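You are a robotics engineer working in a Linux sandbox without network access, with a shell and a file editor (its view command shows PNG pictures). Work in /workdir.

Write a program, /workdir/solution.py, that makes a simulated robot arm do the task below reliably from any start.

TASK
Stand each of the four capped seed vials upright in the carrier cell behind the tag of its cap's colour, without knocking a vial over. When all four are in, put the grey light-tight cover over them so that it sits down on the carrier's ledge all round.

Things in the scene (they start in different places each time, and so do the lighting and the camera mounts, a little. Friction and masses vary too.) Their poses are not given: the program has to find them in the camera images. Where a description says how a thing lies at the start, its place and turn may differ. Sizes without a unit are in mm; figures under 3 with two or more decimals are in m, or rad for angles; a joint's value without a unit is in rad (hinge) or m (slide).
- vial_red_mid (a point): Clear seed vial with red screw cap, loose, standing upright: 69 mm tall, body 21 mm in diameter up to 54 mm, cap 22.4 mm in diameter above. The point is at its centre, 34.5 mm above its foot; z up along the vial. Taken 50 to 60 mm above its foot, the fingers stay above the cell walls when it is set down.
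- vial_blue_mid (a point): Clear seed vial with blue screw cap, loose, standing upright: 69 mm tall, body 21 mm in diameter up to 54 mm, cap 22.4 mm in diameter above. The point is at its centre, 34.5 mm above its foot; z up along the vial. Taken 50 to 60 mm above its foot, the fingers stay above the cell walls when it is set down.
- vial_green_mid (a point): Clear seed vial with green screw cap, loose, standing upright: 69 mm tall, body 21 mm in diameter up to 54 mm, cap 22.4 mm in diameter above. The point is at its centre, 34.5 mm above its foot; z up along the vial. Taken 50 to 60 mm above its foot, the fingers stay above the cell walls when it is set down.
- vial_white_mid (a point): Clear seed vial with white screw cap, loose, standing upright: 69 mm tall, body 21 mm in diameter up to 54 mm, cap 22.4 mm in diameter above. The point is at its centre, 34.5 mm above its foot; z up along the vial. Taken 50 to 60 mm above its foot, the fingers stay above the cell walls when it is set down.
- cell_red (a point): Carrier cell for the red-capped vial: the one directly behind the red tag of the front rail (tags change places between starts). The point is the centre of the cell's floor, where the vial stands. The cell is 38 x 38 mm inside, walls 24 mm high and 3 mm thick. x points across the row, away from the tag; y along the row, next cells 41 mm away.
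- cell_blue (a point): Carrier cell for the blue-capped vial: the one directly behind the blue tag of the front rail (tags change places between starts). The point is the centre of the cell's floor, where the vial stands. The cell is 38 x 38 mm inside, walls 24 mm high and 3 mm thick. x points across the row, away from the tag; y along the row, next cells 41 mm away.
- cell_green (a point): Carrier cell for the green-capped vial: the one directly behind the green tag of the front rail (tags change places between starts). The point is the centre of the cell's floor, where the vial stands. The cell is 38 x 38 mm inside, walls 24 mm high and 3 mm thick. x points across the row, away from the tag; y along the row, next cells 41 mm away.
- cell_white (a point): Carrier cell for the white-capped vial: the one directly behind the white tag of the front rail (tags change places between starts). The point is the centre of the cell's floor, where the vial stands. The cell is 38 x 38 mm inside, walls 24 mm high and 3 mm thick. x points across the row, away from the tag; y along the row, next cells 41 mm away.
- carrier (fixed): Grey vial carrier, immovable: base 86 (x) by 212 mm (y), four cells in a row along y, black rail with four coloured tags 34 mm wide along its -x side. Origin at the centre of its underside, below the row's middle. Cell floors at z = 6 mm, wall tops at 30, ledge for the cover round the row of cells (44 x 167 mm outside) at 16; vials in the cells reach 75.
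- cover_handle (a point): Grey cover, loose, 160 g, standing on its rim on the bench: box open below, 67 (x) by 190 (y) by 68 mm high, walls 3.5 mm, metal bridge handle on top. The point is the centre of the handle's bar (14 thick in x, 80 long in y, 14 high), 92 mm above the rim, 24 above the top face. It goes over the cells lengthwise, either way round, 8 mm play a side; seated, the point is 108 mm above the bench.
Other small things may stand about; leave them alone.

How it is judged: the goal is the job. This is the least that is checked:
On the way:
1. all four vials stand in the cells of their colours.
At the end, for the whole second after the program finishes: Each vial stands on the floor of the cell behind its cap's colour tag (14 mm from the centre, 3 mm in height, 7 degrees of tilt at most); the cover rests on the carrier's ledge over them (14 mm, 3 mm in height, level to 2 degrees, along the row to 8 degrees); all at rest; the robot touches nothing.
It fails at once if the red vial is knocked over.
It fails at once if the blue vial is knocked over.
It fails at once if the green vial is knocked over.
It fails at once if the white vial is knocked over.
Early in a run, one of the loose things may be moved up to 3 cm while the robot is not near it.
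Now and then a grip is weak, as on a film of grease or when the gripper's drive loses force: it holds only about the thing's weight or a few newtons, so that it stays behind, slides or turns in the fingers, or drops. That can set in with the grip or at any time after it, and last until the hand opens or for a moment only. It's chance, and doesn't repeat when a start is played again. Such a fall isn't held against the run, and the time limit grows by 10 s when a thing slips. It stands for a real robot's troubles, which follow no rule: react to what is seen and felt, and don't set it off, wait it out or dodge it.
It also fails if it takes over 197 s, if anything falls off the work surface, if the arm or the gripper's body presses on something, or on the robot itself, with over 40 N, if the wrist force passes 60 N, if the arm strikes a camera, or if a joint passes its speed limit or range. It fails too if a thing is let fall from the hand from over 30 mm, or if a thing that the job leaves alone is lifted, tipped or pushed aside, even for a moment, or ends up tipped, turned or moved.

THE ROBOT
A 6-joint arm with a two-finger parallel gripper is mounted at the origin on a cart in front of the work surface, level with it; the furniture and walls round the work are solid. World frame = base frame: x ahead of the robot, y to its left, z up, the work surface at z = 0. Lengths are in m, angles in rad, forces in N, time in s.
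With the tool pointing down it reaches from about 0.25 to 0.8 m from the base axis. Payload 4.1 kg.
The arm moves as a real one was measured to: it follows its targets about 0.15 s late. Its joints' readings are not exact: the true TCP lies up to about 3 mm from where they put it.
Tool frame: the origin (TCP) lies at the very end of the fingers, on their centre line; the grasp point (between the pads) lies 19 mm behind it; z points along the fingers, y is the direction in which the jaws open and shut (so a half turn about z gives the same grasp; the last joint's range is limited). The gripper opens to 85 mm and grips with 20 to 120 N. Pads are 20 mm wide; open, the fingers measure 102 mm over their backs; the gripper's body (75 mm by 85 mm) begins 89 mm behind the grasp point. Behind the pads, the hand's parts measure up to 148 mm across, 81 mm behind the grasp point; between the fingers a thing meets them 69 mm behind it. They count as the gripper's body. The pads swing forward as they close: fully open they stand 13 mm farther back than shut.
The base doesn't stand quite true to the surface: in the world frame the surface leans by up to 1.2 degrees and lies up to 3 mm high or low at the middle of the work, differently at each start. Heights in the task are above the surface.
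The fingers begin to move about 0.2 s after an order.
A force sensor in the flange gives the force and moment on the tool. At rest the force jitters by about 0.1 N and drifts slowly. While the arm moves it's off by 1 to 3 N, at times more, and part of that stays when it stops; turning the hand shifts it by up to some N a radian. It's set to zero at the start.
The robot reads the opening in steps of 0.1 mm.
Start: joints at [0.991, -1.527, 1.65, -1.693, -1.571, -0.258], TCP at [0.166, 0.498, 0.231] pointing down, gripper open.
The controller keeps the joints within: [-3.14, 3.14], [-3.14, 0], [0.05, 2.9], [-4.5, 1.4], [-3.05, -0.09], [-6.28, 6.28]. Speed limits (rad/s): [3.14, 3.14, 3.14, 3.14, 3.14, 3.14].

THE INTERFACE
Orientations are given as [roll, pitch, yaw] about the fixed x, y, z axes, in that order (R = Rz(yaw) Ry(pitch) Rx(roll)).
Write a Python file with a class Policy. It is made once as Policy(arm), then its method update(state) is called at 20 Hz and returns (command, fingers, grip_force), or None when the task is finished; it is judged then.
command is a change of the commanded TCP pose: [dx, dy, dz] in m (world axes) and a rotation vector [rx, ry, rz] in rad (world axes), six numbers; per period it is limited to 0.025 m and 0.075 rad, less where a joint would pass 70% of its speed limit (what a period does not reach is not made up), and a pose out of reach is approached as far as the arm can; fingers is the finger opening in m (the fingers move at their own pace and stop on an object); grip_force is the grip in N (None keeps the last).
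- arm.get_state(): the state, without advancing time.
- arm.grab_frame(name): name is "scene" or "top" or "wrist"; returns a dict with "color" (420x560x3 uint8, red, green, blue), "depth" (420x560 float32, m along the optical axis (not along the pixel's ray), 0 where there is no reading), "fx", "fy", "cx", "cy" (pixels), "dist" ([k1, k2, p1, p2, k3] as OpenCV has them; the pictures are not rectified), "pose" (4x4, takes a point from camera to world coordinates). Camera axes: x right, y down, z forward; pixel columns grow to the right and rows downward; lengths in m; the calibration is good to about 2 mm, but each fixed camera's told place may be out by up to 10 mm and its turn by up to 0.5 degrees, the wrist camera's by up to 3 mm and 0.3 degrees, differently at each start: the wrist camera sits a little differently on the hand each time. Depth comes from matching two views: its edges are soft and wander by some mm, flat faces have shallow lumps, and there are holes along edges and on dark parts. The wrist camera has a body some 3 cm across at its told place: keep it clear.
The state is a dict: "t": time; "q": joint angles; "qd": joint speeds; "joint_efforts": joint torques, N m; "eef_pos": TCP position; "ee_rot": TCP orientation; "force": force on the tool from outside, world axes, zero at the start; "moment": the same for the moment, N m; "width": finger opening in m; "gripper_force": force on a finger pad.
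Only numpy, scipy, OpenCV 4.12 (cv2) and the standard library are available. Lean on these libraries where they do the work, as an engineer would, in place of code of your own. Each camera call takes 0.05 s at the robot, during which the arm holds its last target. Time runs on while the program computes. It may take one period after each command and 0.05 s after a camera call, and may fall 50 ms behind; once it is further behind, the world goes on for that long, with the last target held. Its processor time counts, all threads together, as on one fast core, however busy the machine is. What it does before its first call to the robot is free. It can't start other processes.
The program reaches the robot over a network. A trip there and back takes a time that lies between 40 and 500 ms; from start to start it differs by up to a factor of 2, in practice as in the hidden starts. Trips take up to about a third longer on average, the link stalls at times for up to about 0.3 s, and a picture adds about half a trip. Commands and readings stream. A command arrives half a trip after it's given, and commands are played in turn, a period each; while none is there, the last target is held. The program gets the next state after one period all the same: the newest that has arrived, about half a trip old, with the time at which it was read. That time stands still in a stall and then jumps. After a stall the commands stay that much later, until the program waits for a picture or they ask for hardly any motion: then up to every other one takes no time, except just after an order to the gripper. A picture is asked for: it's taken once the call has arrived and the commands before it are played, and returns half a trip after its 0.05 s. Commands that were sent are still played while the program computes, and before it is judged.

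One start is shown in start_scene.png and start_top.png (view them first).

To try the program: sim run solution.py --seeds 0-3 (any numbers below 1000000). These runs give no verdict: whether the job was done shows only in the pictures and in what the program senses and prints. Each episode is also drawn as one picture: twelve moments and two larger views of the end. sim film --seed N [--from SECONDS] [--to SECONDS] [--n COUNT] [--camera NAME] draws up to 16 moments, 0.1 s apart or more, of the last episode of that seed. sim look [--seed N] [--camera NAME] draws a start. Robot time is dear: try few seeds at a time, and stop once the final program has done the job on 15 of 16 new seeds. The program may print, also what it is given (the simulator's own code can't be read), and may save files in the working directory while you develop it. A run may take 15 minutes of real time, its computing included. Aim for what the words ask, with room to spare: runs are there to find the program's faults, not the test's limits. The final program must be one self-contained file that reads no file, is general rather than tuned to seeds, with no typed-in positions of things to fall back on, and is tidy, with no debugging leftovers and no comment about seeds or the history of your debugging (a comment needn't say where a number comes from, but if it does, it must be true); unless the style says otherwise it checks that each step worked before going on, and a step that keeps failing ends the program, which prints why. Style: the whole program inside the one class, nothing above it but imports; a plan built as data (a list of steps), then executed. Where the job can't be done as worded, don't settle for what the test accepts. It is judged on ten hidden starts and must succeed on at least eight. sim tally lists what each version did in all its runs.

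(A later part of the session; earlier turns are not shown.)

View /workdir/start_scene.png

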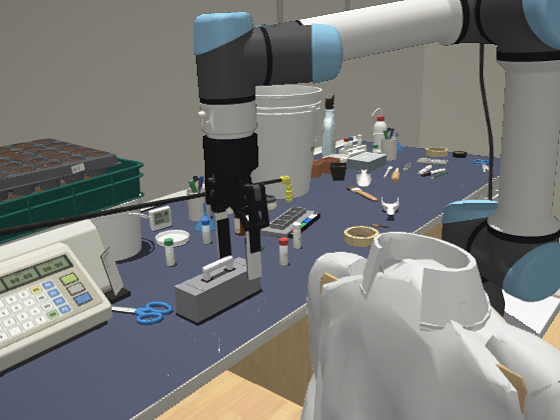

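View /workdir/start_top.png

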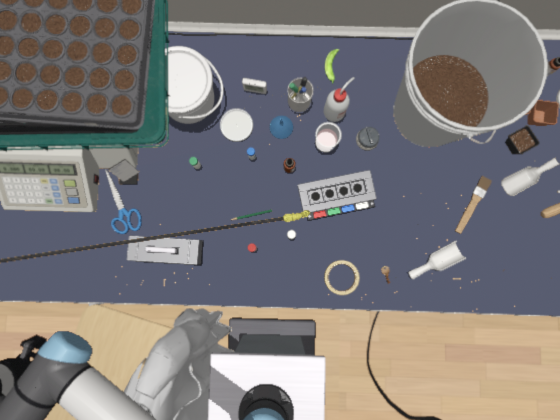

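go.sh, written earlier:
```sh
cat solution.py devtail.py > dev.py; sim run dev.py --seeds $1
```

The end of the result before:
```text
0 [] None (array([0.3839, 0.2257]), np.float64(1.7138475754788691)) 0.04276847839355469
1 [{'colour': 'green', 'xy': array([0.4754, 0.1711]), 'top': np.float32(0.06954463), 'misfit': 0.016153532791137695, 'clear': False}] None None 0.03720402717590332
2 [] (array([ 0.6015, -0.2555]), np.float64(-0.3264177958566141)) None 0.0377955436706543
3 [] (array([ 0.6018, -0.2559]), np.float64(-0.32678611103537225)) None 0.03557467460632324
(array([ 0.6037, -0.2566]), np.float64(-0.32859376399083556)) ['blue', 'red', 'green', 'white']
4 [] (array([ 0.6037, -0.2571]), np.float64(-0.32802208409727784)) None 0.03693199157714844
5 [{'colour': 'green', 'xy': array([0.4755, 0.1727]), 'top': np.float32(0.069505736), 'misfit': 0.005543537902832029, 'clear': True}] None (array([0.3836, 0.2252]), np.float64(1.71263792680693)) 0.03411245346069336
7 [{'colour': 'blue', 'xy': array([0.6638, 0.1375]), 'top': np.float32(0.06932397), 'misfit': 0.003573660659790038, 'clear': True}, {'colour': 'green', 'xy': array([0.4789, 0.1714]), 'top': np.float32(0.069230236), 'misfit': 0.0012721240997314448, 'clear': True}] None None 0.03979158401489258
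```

```bash
cd /workdir; time bash go.sh 0-1
```

```text
seed 0: ran (148.59 s)
  peaks (forces smoothed over 0.04 s; joint_speed as a share of its limit): {'wrist_N': 17.47, 'joint_speed': 0.51}
  printed:
    ID 8abe6
    10.6 s: survey, try 1: cannot see the blue vial
    {'colour': 'white', 'xy': array([ 0.6245034 , -0.19840498]), 'top': np.float32(0.075534314), 'misfit': 0.005263939666748048, 'clear': True} [-0.00020439 -0.00011732]
    {'colour': 'green', 'xy': array([ 0.61110038, -0.23649021]), 'top': np.float32(0.07546019), 'misfit': 0.007057263183593752, 'clear': True} [-0.00037366  0.00060296]
    {'colour': 'red', 'xy': array([ 0.59930484, -0.27553553]), 'top': np.float32(0.07552222), 'misfit': 0.005845274734497072, 'clear': True} [0.00106455 0.00036316]
    {'colour': 'blue', 'xy': array([ 0.58635806, -0.31361902]), 'top': np.float32(0.07523228), 'misfit': 0.004951775360107422, 'clear': True} [0.00135153 0.00108518]
    (array([ 0.60539429, -0.25578563]), np.float64(1.2536402500314954)) [ 0.60485716 -0.25649593] 1.242136970931849
    Done after 146.5 s.
    shift [ 0.0014 -0.      0.    ] frames 32
seed 1: ran (102.57 s)
  peaks (forces smoothed over 0.04 s; joint_speed as a share of its limit): {'wrist_N': 13.09, 'joint_speed': 0.53}
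  printed:
    ID 6875f
    8.9 s: survey, try 1: cannot see the cover
    {'colour': 'red', 'xy': array([ 0.58353798, -0.15177285]), 'top': np.float32(0.07540462), 'misfit': 0.006434626388549802, 'clear': True} [ 4.56170525e-05 -8.43433174e-04]
    {'colour': 'green', 'xy': array([ 0.59748263, -0.18997232]), 'top': np.float32(0.07519573), 'misfit': 0.018221136856079102, 'clear': False} [ 0.00085689 -0.00020331]
    {'colour': 'blue', 'xy': array([ 0.61106419, -0.22861901]), 'top': np.float32(0.07546553), 'misfit': 0.00547959976196289, 'clear': True} [ 1.30505644e-03 -1.04011880e-05]
    {'colour': 'white', 'xy': array([ 0.62291999, -0.26556063]), 'top': np.float32(0.075128414), 'misfit': 0.0045762737274169935, 'clear': True} [2.74773153e-05 1.88757373e-03]
    (array([ 0.60328845, -0.2094785 ]), np.float64(1.9052333968990776)) [ 0.60319244 -0.20918881] 1.896870428342813
    Done after 100.8 s.
    shift [0.0011 0.0024 0.    ] frames 33
seed 0 drawn, picture: /workdir/pics/film_9_0.png
seed 1 drawn, picture: /workdir/pics/film_9_1.png
2 run

real	2m57.257s
user	0m0.031s
sys	0m0.012s
```

View /workdir/pics/film_9_0.png

```bash
cd /workdir; cat > sheet.py <<'E'
import sys,glob,pickle,cv2,numpy as np
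fs=sorted(glob.glob(f'd/{sys.argv[1]}/*.pkl'))
if len(sys.argv)>2: fs=[fs[int(i)] for i in sys.argv[2].split(',')]
n=6 if len(fs)>12 else 3; sc=.55 if n==6 else 1
ims=[]
for p in fs:
    f=pickle.load(open(p,'rb')); im=cv2.resize(f['color'][...,::-1],None,fx=sc,fy=sc,interpolation=cv2.INTER_AREA).copy()
    cv2.putText(im,p[-6:-4]+' t%.0f'%f['st']['t'],(2,16),0,.55,(0,255,255),2); ims.append(im)
while len(ims)%n: ims.append(ims[0]*0)
cv2.imwrite('a.png',np.vstack([np.hstack(ims[i:i+n]) for i in range(0,len(ims),n)]))
E
python3 sheet.py 8abe6; awk '/# frame 1[12]/{p=1} /# frame 15/{p=0} p' d/8abe6/log.txt | awk 'NR%3==0||/#/' | cut -c1-125
```

View /workdir/a.png

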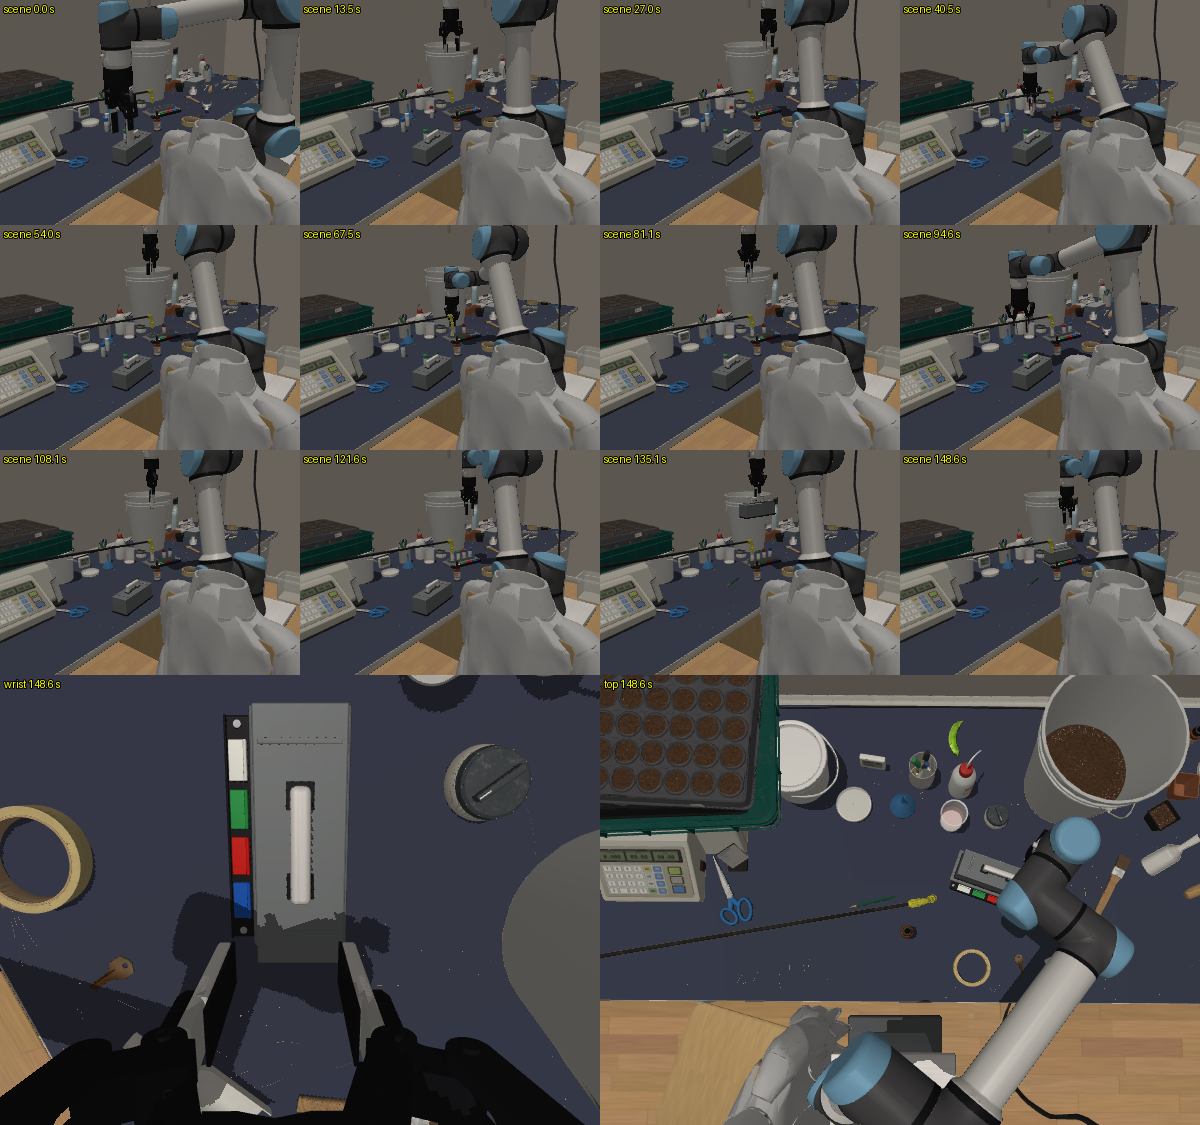

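```text
# frame 11
22.00 cmd 0.5591 -0.2008 0.3535 -0.0100 0.0000 at 0.5599 -0.2000 0.3600 F 5.0 -4.8 0.1 w 0.0850 gf 0.0 op 0.085
22.13 cmd 0.5551 -0.2042 0.3240 -0.0555 0.0000 at 0.5599 -0.2000 0.3600 F 5.1 -4.9 0.0 w 0.0850 gf 0.0 op 0.085
22.15 cmd 0.5490 -0.2094 0.2797 -0.1239 0.0000 at 0.5599 -0.2000 0.3600 F 4.8 -4.7 -0.1 w 0.0850 gf 0.0 op 0.085
22.44 cmd 0.5423 -0.2151 0.2303 -0.1999 0.0000 at 0.5599 -0.2001 0.3595 F 5.2 -4.9 -0.1 w 0.0850 gf 0.0 op 0.085
22.59 cmd 0.5363 -0.2203 0.1860 -0.2683 0.0000 at 0.5598 -0.2002 0.3584 F 5.3 -5.2 0.9 w 0.0850 gf 0.0 op 0.085
22.71 cmd 0.5323 -0.2238 0.1565 -0.3138 0.0000 at 0.5591 -0.2010 0.3523 F 6.2 -5.3 1.8 w 0.0850 gf 0.0 op 0.085
22.91 cmd 0.5314 -0.2245 0.1500 -0.3238 0.0000 at 0.5543 -0.2058 0.3136 F 5.0 -5.6 2.4 w 0.0850 gf 0.0 op 0.085
23.02 cmd 0.5314 -0.2245 0.1500 -0.3238 0.0000 at 0.5498 -0.2100 0.2794 F 4.2 -5.9 0.2 w 0.0850 gf 0.0 op 0.085
23.19 cmd 0.5314 -0.2245 0.1500 -0.3238 0.0000 at 0.5425 -0.2162 0.2263 F 4.0 -6.8 -0.4 w 0.0850 gf 0.0 op 0.085
23.36 cmd 0.5314 -0.2245 0.1500 -0.3238 0.0000 at 0.5359 -0.2212 0.1804 F 5.5 -7.1 -0.6 w 0.0850 gf 0.0 op 0.085
23.51 cmd 0.5314 -0.2245 0.1500 -0.3238 0.0000 at 0.5322 -0.2237 0.1566 F 5.1 -6.9 -1.0 w 0.0850 gf 0.0 op 0.085
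23.66 cmd 0.5314 -0.2245 0.1500 -0.3238 0.0000 at 0.5315 -0.2244 0.1509 F 5.0 -8.0 -0.1 w 0.0850 gf 0.0 op 0.085
# frame 12
24.52 cmd 0.5314 -0.2245 0.1535 -0.3238 0.0000 at 0.5314 -0.2245 0.1500 F 5.3 -7.8 0.3 w 0.0850 gf 0.0 op 0.085
24.68 cmd 0.5314 -0.2245 0.1703 -0.3238 0.0000 at 0.5314 -0.2245 0.1500 F 5.7 -7.9 0.3 w 0.0850 gf 0.0 op 0.085
24.82 cmd 0.5314 -0.2245 0.1974 -0.3238 0.0000 at 0.5314 -0.2245 0.1500 F 5.4 -7.8 0.2 w 0.0850 gf 0.0 op 0.085
24.95 cmd 0.5314 -0.2245 0.2310 -0.3238 0.0000 at 0.5313 -0.2245 0.1502 F 5.6 -7.9 -0.3 w 0.0850 gf 0.0 op 0.085
25.11 cmd 0.5314 -0.2245 0.2671 -0.3238 0.0000 at 0.5313 -0.2245 0.1563 F 5.4 -7.7 -1.7 w 0.0850 gf 0.0 op 0.085
25.27 cmd 0.5314 -0.2245 0.3019 -0.3238 0.0000 at 0.5314 -0.2245 0.1754 F 5.3 -8.1 -0.4 w 0.0850 gf 0.0 op 0.085
25.43 cmd 0.5314 -0.2245 0.3316 -0.3238 0.0000 at 0.5315 -0.2247 0.2023 F 4.9 -7.7 -1.9 w 0.0850 gf 0.0 op 0.085
25.57 cmd 0.5314 -0.2245 0.3523 -0.3238 0.0000 at 0.5317 -0.2247 0.2330 F 6.0 -8.2 -1.6 w 0.0850 gf 0.0 op 0.085
25.73 cmd 0.5314 -0.2245 0.3600 -0.3238 0.0000 at 0.5318 -0.2248 0.2704 F 4.2 -7.7 -0.2 w 0.0850 gf 0.0 op 0.085
25.87 cmd 0.5322 -0.2260 0.3600 -0.2945 0.0000 at 0.5318 -0.2248 0.3026 F 5.8 -8.1 -0.2 w 0.0850 gf 0.0 op 0.085
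26.02 cmd 0.5347 -0.2300 0.3600 -0.2133 0.0000 at 0.5317 -0.2248 0.3315 F 4.9 -8.0 0.3 w 0.0850 gf 0.0 op 0.085
26.14 cmd 0.5384 -0.2360 0.3600 -0.0902 0.0000 at 0.5316 -0.2247 0.3486 F 5.9 -8.2 -0.8 w 0.0850 gf 0.0 op 0.085
26.30 cmd 0.5430 -0.2436 0.3600 0.0647 0.0000 at 0.5316 -0.2247 0.3582 F 5.4 -7.5 -0.7 w 0.0850 gf 0.0 op 0.085
26.48 cmd 0.5483 -0.2523 0.3600 0.2414 0.0000 at 0.5327 -0.2266 0.3599 F 5.0 -7.5 -0.3 w 0.0850 gf 0.0 op 0.085
26.61 cmd 0.5539 -0.2616 0.3600 0.4298 0.0000 at 0.5347 -0.2300 0.3600 F 5.1 -6.4 0.4 w 0.0850 gf 0.0 op 0.085
26.77 cmd 0.5596 -0.2709 0.3600 0.6198 0.0000 at 0.5385 -0.2362 0.3600 F 4.6 -6.0 -0.3 w 0.0850 gf 0.0 op 0.085
26.88 cmd 0.5650 -0.2798 0.3600 0.8015 0.0000 at 0.5417 -0.2414 0.3601 F 4.3 -4.7 -0.1 w 0.0850 gf 0.0 op 0.085
26.92 cmd 0.5699 -0.2879 0.3600 0.9648 0.0000 at 0.5428 -0.2432 0.3601 F 5.0 -4.3 -0.5 w 0.0850 gf 0.0 op 0.085
27.22 cmd 0.5739 -0.2945 0.3600 1.0996 0.0000 at 0.5535 -0.2609 0.3601 F 4.0 -2.6 -0.1 w 0.0850 gf 0.0 op 0.085
27.38 cmd 0.5768 -0.2992 0.3600 1.1959 0.0000 at 0.5571 -0.2669 0.3599 F 3.8 -1.5 -0.3 w 0.0850 gf 0.0 op 0.085
27.51 cmd 0.5782 -0.3016 0.3600 1.2436 0.0000 at 0.5603 -0.2719 0.3601 F 4.0 -0.5 1.0 w 0.0850 gf 0.0 op 0.085
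27.68 cmd 0.5783 -0.3017 0.3576 1.2470 0.0000 at 0.5658 -0.2810 0.3601 F 1.9 -0.3 -0.7 w 0.0850 gf 0.0 op 0.085
27.82 cmd 0.5783 -0.3017 0.3462 1.2470 0.0000 at 0.5704 -0.2888 0.3600 F 1.5 0.1 0.1 w 0.0850 gf 0.0 op 0.085
27.98 cmd 0.5783 -0.3017 0.3272 1.2470 0.0000 at 0.5742 -0.2950 0.3600 F 0.4 0.0 -0.3 w 0.0850 gf 0.0 op 0.085
28.12 cmd 0.5783 -0.3017 0.3026 1.2470 0.0000 at 0.5768 -0.2992 0.3599 F -0.2 0.5 0.2 w 0.0850 gf 0.0 op 0.085
28.27 cmd 0.5783 -0.3017 0.2746 1.2470 0.0000 at 0.5780 -0.3013 0.3598 F -0.6 0.6 -0.1 w 0.0850 gf 0.0 op 0.085
28.40 cmd 0.5783 -0.3017 0.2452 1.2470 0.0000 at 0.5783 -0.3017 0.3565 F -0.2 0.3 1.2 w 0.0850 gf 0.0 op 0.085
28.42 cmd 0.5783 -0.3017 0.2164 1.2470 0.0000 at 0.5784 -0.3017 0.3557 F -0.9 0.3 1.4 w 0.0850 gf 0.0 op 0.085
28.73 cmd 0.5783 -0.3017 0.1905 1.2470 0.0000 at 0.5785 -0.3019 0.3230 F -0.5 0.4 1.1 w 0.0850 gf 0.0 op 0.085
28.86 cmd 0.5783 -0.3017 0.1694 1.2470 0.0000 at 0.5786 -0.3019 0.3011 F -0.4 -0.2 0.5 w 0.0850 gf 0.0 op 0.085
29.02 cmd 0.5783 -0.3017 0.1552 1.2470 0.0000 at 0.5786 -0.3019 0.2790 F 0.6 0.7 1.8 w 0.0850 gf 0.0 op 0.085
29.18 cmd 0.5783 -0.3017 0.1500 1.2470 0.0000 at 0.5786 -0.3019 0.2503 F 0.4 -0.5 0.3 w 0.0850 gf 0.0 op 0.085
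29.31 cmd 0.5783 -0.3017 0.1500 1.2470 0.0000 at 0.5786 -0.3019 0.2249 F -1.1 -0.1 1.3 w 0.0850 gf 0.0 op 0.085
29.46 cmd 0.5783 -0.3017 0.1500 1.2470 0.0000 at 0.5785 -0.3019 0.1983 F -0.5 0.7 0.4 w 0.0850 gf 0.0 op 0.085
29.62 cmd 0.5783 -0.3017 0.1500 1.2470 0.0000 at 0.5784 -0.3018 0.1736 F -0.4 0.9 -0.9 w 0.0850 gf 0.0 op 0.085
29.73 cmd 0.5783 -0.3017 0.1500 1.2470 0.0000 at 0.5783 -0.3017 0.1626 F -0.4 0.6 -0.2 w 0.0850 gf 0.0 op 0.085
29.92 cmd 0.5783 -0.3017 0.1500 1.2470 0.0000 at 0.5783 -0.3017 0.1517 F -0.1 0.6 -0.0 w 0.0850 gf 0.0 op 0.085
# frame 13
30.02 cmd 0.5783 -0.3017 0.1509 1.2470 0.0000 at 0.5783 -0.3017 0.1504 F -0.1 0.4 0.6 w 0.0850 gf 0.0 op 0.085
30.90 cmd 0.5783 -0.3017 0.1634 1.2470 0.0000 at 0.5783 -0.3017 0.1500 F 0.1 0.2 0.6 w 0.0850 gf 0.0 op 0.085
31.05 cmd 0.5783 -0.3017 0.1875 1.2470 0.0000 at 0.5783 -0.3017 0.1500 F -0.1 0.4 0.5 w 0.0850 gf 0.0 op 0.085
31.20 cmd 0.5783 -0.3017 0.2193 1.2470 0.0000 at 0.5783 -0.3017 0.1501 F 0.2 0.3 0.5 w 0.0850 gf 0.0 op 0.085
31.35 cmd 0.5783 -0.3017 0.2550 1.2470 0.0000 at 0.5782 -0.3017 0.1545 F -0.0 0.1 -0.7 w 0.0850 gf 0.0 op 0.085
31.48 cmd 0.5783 -0.3017 0.2907 1.2470 0.0000 at 0.5783 -0.3017 0.1680 F -0.6 0.1 -0.1 w 0.0850 gf 0.0 op 0.085
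31.64 cmd 0.5783 -0.3017 0.3225 1.2470 0.0000 at 0.5784 -0.3018 0.1946 F -0.4 0.8 -0.4 w 0.0850 gf 0.0 op 0.085
31.79 cmd 0.5783 -0.3017 0.3466 1.2470 0.0000 at 0.5786 -0.3020 0.2270 F 0.3 0.8 -0.7 w 0.0850 gf 0.0 op 0.085
31.82 cmd 0.5783 -0.3017 0.3591 1.2470 0.0000 at 0.5786 -0.3020 0.2328 F 1.0 0.7 -0.3 w 0.0850 gf 0.0 op 0.085
32.08 cmd 0.5808 -0.2954 0.3600 1.2393 0.0000 at 0.5788 -0.3021 0.2929 F 0.3 0.5 0.8 w 0.0850 gf 0.0 op 0.085
32.23 cmd 0.5920 -0.2675 0.3600 1.2054 0.0000 at 0.5785 -0.3019 0.3101 F -0.2 0.4 -0.7 w 0.0850 gf 0.0 op 0.085
32.38 cmd 0.6077 -0.2280 0.3600 1.1573 0.0000 at 0.5784 -0.3018 0.3254 F 0.4 -0.1 -0.6 w 0.0850 gf 0.0 op 0.085
32.52 cmd 0.6235 -0.1884 0.3600 1.1092 0.0000 at 0.5785 -0.3019 0.3452 F 0.0 0.2 0.6 w 0.0850 gf 0.0 op 0.085
32.70 cmd 0.6346 -0.1605 0.3600 1.0753 0.0000 at 0.5787 -0.3012 0.3579 F -0.0 -0.3 0.4 w 0.0850 gf 0.0 op 0.085
32.83 cmd 0.6372 -0.1542 0.3594 1.0676 0.0000 at 0.5824 -0.2917 0.3595 F -0.7 -1.5 0.2 w 0.0850 gf 0.0 op 0.085
32.98 cmd 0.6372 -0.1542 0.3514 1.0676 0.0000 at 0.5936 -0.2642 0.3599 F -0.1 -0.8 0.0 w 0.0850 gf 0.0 op 0.085
33.15 cmd 0.6372 -0.1542 0.3353 1.0676 0.0000 at 0.6107 -0.2217 0.3600 F 2.0 0.2 -0.3 w 0.0850 gf 0.0 op 0.085
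33.27 cmd 0.6372 -0.1542 0.3131 1.0676 0.0000 at 0.6231 -0.1904 0.3600 F 2.9 0.8 0.7 w 0.0850 gf 0.0 op 0.085
33.43 cmd 0.6372 -0.1542 0.2865 1.0676 0.0000 at 0.6338 -0.1630 0.3600 F 1.3 0.5 1.0 w 0.0850 gf 0.0 op 0.085
33.59 cmd 0.6372 -0.1542 0.2574 1.0676 0.0000 at 0.6368 -0.1553 0.3580 F 1.4 -0.2 0.8 w 0.0850 gf 0.0 op 0.085
33.73 cmd 0.6372 -0.1542 0.2277 1.0676 0.0000 at 0.6372 -0.1544 0.3497 F 0.8 0.1 0.9 w 0.0850 gf 0.0 op 0.085
33.90 cmd 0.6372 -0.1542 0.1993 1.0676 0.0000 at 0.6374 -0.1543 0.3314 F 1.8 -0.7 1.3 w 0.0850 gf 0.0 op 0.085
34.02 cmd 0.6372 -0.1542 0.1740 1.0676 0.0000 at 0.6374 -0.1543 0.3142 F 0.5 -0.3 2.3 w 0.0850 gf 0.0 op 0.085
34.20 cmd 0.6372 -0.1542 0.1535 1.0676 0.0000 at 0.6375 -0.1543 0.2819 F 1.3 -0.5 -0.0 w 0.0850 gf 0.0 op 0.085
34.34 cmd 0.6372 -0.1542 0.1399 1.0676 0.0000 at 0.6375 -0.1543 0.2545 F 1.7 -0.0 0.3 w 0.0850 gf 0.0 op 0.085
34.50 cmd 0.6372 -0.1542 0.1350 1.0676 0.0000 at 0.6375 -0.1543 0.2235 F 1.5 0.0 0.9 w 0.0850 gf 0.0 op 0.085
34.62 cmd 0.6372 -0.1542 0.1350 1.0676 0.0000 at 0.6374 -0.1543 0.2016 F 0.4 -0.4 0.5 w 0.0850 gf 0.0 op 0.085
34.79 cmd 0.6372 -0.1542 0.1350 1.0676 0.0000 at 0.6373 -0.1542 0.1724 F 1.6 0.5 0.4 w 0.0850 gf 0.0 op 0.085
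34.94 cmd 0.6372 -0.1542 0.1350 1.0676 0.0000 at 0.6372 -0.1542 0.1529 F 1.1 -0.1 -0.4 w 0.0850 gf 0.0 op 0.085
35.08 cmd 0.6372 -0.1542 0.1350 1.0676 0.0000 at 0.6371 -0.1541 0.1408 F 1.7 -1.0 -0.1 w 0.0850 gf 0.0 op 0.085
35.23 cmd 0.6372 -0.1542 0.1350 1.0676 0.0000 at 0.6371 -0.1541 0.1360 F 1.1 -0.3 0.3 w 0.0850 gf 0.0 op 0.085
# frame 14
35.95 cmd 0.6386 -0.1522 0.1350 1.0892 0.0000 at 0.6372 -0.1542 0.1350 F 1.0 -0.3 0.6 w 0.0850 gf 0.0 op 0.046
36.10 cmd 0.6453 -0.1433 0.1350 1.1872 0.0000 at 0.6372 -0.1542 0.1350 F 0.9 -0.4 0.6 w 0.0850 gf 0.0 op 0.046
36.26 cmd 0.6553 -0.1298 0.1350 1.3347 0.0000 at 0.6372 -0.1542 0.1350 F 0.7 -0.3 0.4 w 0.0850 gf 0.0 op 0.046
36.40 cmd 0.6665 -0.1148 0.1350 1.4987 0.0000 at 0.6373 -0.1540 0.1350 F 1.0 -0.3 0.3 w 0.0850 gf 0.0 op 0.046
36.56 cmd 0.6765 -0.1014 0.1350 1.6461 0.0000 at 0.6401 -0.1503 0.1350 F 0.9 -1.1 -0.1 w 0.0766 gf 0.0 op 0.046
36.67 cmd 0.6831 -0.0924 0.1350 1.7442 0.0000 at 0.6450 -0.1437 0.1350 F 0.8 -0.6 -0.3 w 0.0591 gf 0.0 op 0.046
36.83 cmd 0.6846 -0.0905 0.1343 1.7657 0.0000 at 0.6539 -0.1319 0.1350 F -1.0 -0.5 0.4 w 0.0460 gf 0.0 op 0.046
37.00 cmd 0.6846 -0.0905 0.1253 1.7657 0.0000 at 0.6657 -0.1160 0.1350 F -1.0 -0.1 0.7 w 0.0460 gf 0.0 op 0.046
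37.14 cmd 0.6846 -0.0905 0.1086 1.7657 0.0000 at 0.6750 -0.1035 0.1350 F -3.1 -0.2 0.4 w 0.0460 gf 0.0 op 0.046
37.28 cmd 0.6846 -0.0905 0.0876 1.7657 0.0000 at 0.6815 -0.0946 0.1350 F -3.0 -0.1 -0.5 w 0.0460 gf 0.0 op 0.046
37.44 cmd 0.6846 -0.0905 0.0661 1.7657 0.0000 at 0.6842 -0.0910 0.1338 F -3.5 -0.4 0.5 w 0.0460 gf 0.0 op 0.046
37.57 cmd 0.6846 -0.0905 0.0476 1.7657 0.0000 at 0.6846 -0.0906 0.1277 F -3.5 -0.5 0.3 w 0.0460 gf 0.0 op 0.046
37.74 cmd 0.6846 -0.0905 0.0356 1.7657 0.0000 at 0.6848 -0.0905 0.1102 F -3.5 -0.2 1.2 w 0.0460 gf 0.0 op 0.046
37.91 cmd 0.6846 -0.0905 0.0330 1.7657 0.0000 at 0.6847 -0.0905 0.0877 F -3.6 -0.7 1.2 w 0.0460 gf 0.0 op 0.046
38.06 cmd 0.6846 -0.0905 0.0330 1.7657 0.0000 at 0.6847 -0.0905 0.0667 F -3.7 0.3 0.0 w 0.0460 gf 0.0 op 0.046
38.20 cmd 0.6846 -0.0905 0.0330 1.7657 0.0000 at 0.6846 -0.0905 0.0495 F -3.4 -0.3 1.2 w 0.0460 gf 0.0 op 0.046
38.33 cmd 0.6846 -0.0905 0.0330 1.7657 0.0000 at 0.6845 -0.0904 0.0383 F -3.0 0.0 0.1 w 0.0460 gf 0.0 op 0.046
38.51 cmd 0.6846 -0.0905 0.0330 1.7657 0.0000 at 0.6845 -0.0904 0.0335 F -3.7 -0.3 0.4 w 0.0460 gf 0.0 op 0.000
38.65 cmd 0.6846 -0.0905 0.0330 1.7657 0.0000 at 0.6846 -0.0905 0.0331 F -3.5 0.1 0.2 w 0.0460 gf 0.0 op 0.000
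38.80 cmd 0.6846 -0.0905 0.0330 1.7657 0.0000 at 0.6846 -0.0905 0.0330 F -3.5 0.1 0.5 w 0.0460 gf 0.0 op 0.000
38.94 cmd 0.6846 -0.0905 0.0330 1.7657 0.0000 at 0.6846 -0.0905 0.0330 F -3.2 0.2 0.1 w 0.0460 gf 0.0 op 0.000
39.09 cmd 0.6846 -0.0905 0.0330 1.7657 0.0000 at 0.6846 -0.0905 0.0330 F -3.5 0.2 0.4 w 0.0460 gf 0.0 op 0.000
39.25 cmd 0.6846 -0.0905 0.0330 1.7657 0.0000 at 0.6846 -0.0905 0.0330 F -3.6 0.1 0.5 w 0.0238 gf 0.0 op 0.000
39.40 cmd 0.6846 -0.0905 0.0341 1.7657 0.0000 at 0.6847 -0.0905 0.0331 F -3.3 -0.1 1.6 w 0.0207 gf 26.9 op 0.000
39.54 cmd 0.6846 -0.0905 0.0441 1.7657 0.0000 at 0.6847 -0.0905 0.0331 F -3.4 -0.2 1.6 w 0.0207 gf 26.9 op 0.000
39.71 cmd 0.6846 -0.0905 0.0480 1.7657 0.0000 at 0.6847 -0.0905 0.0331 F -3.4 -0.0 1.4 w 0.0207 gf 26.9 op 0.000
39.83 cmd 0.6846 -0.0905 0.0480 1.7657 0.0000 at 0.6847 -0.0905 0.0331 F -3.1 -0.1 1.5 w 0.0207 gf 26.9 op 0.000
40.00 cmd 0.6846 -0.0905 0.0480 1.7657 0.0000 at 0.6844 -0.0904 0.0357 F -3.3 0.3 -0.9 w 0.0207 gf 26.8 op 0.000
40.16 cmd 0.6846 -0.0905 0.0480 1.7657 0.0000 at 0.6847 -0.0905 0.0443 F -3.7 0.0 -0.1 w 0.0207 gf 26.8 op 0.000
```

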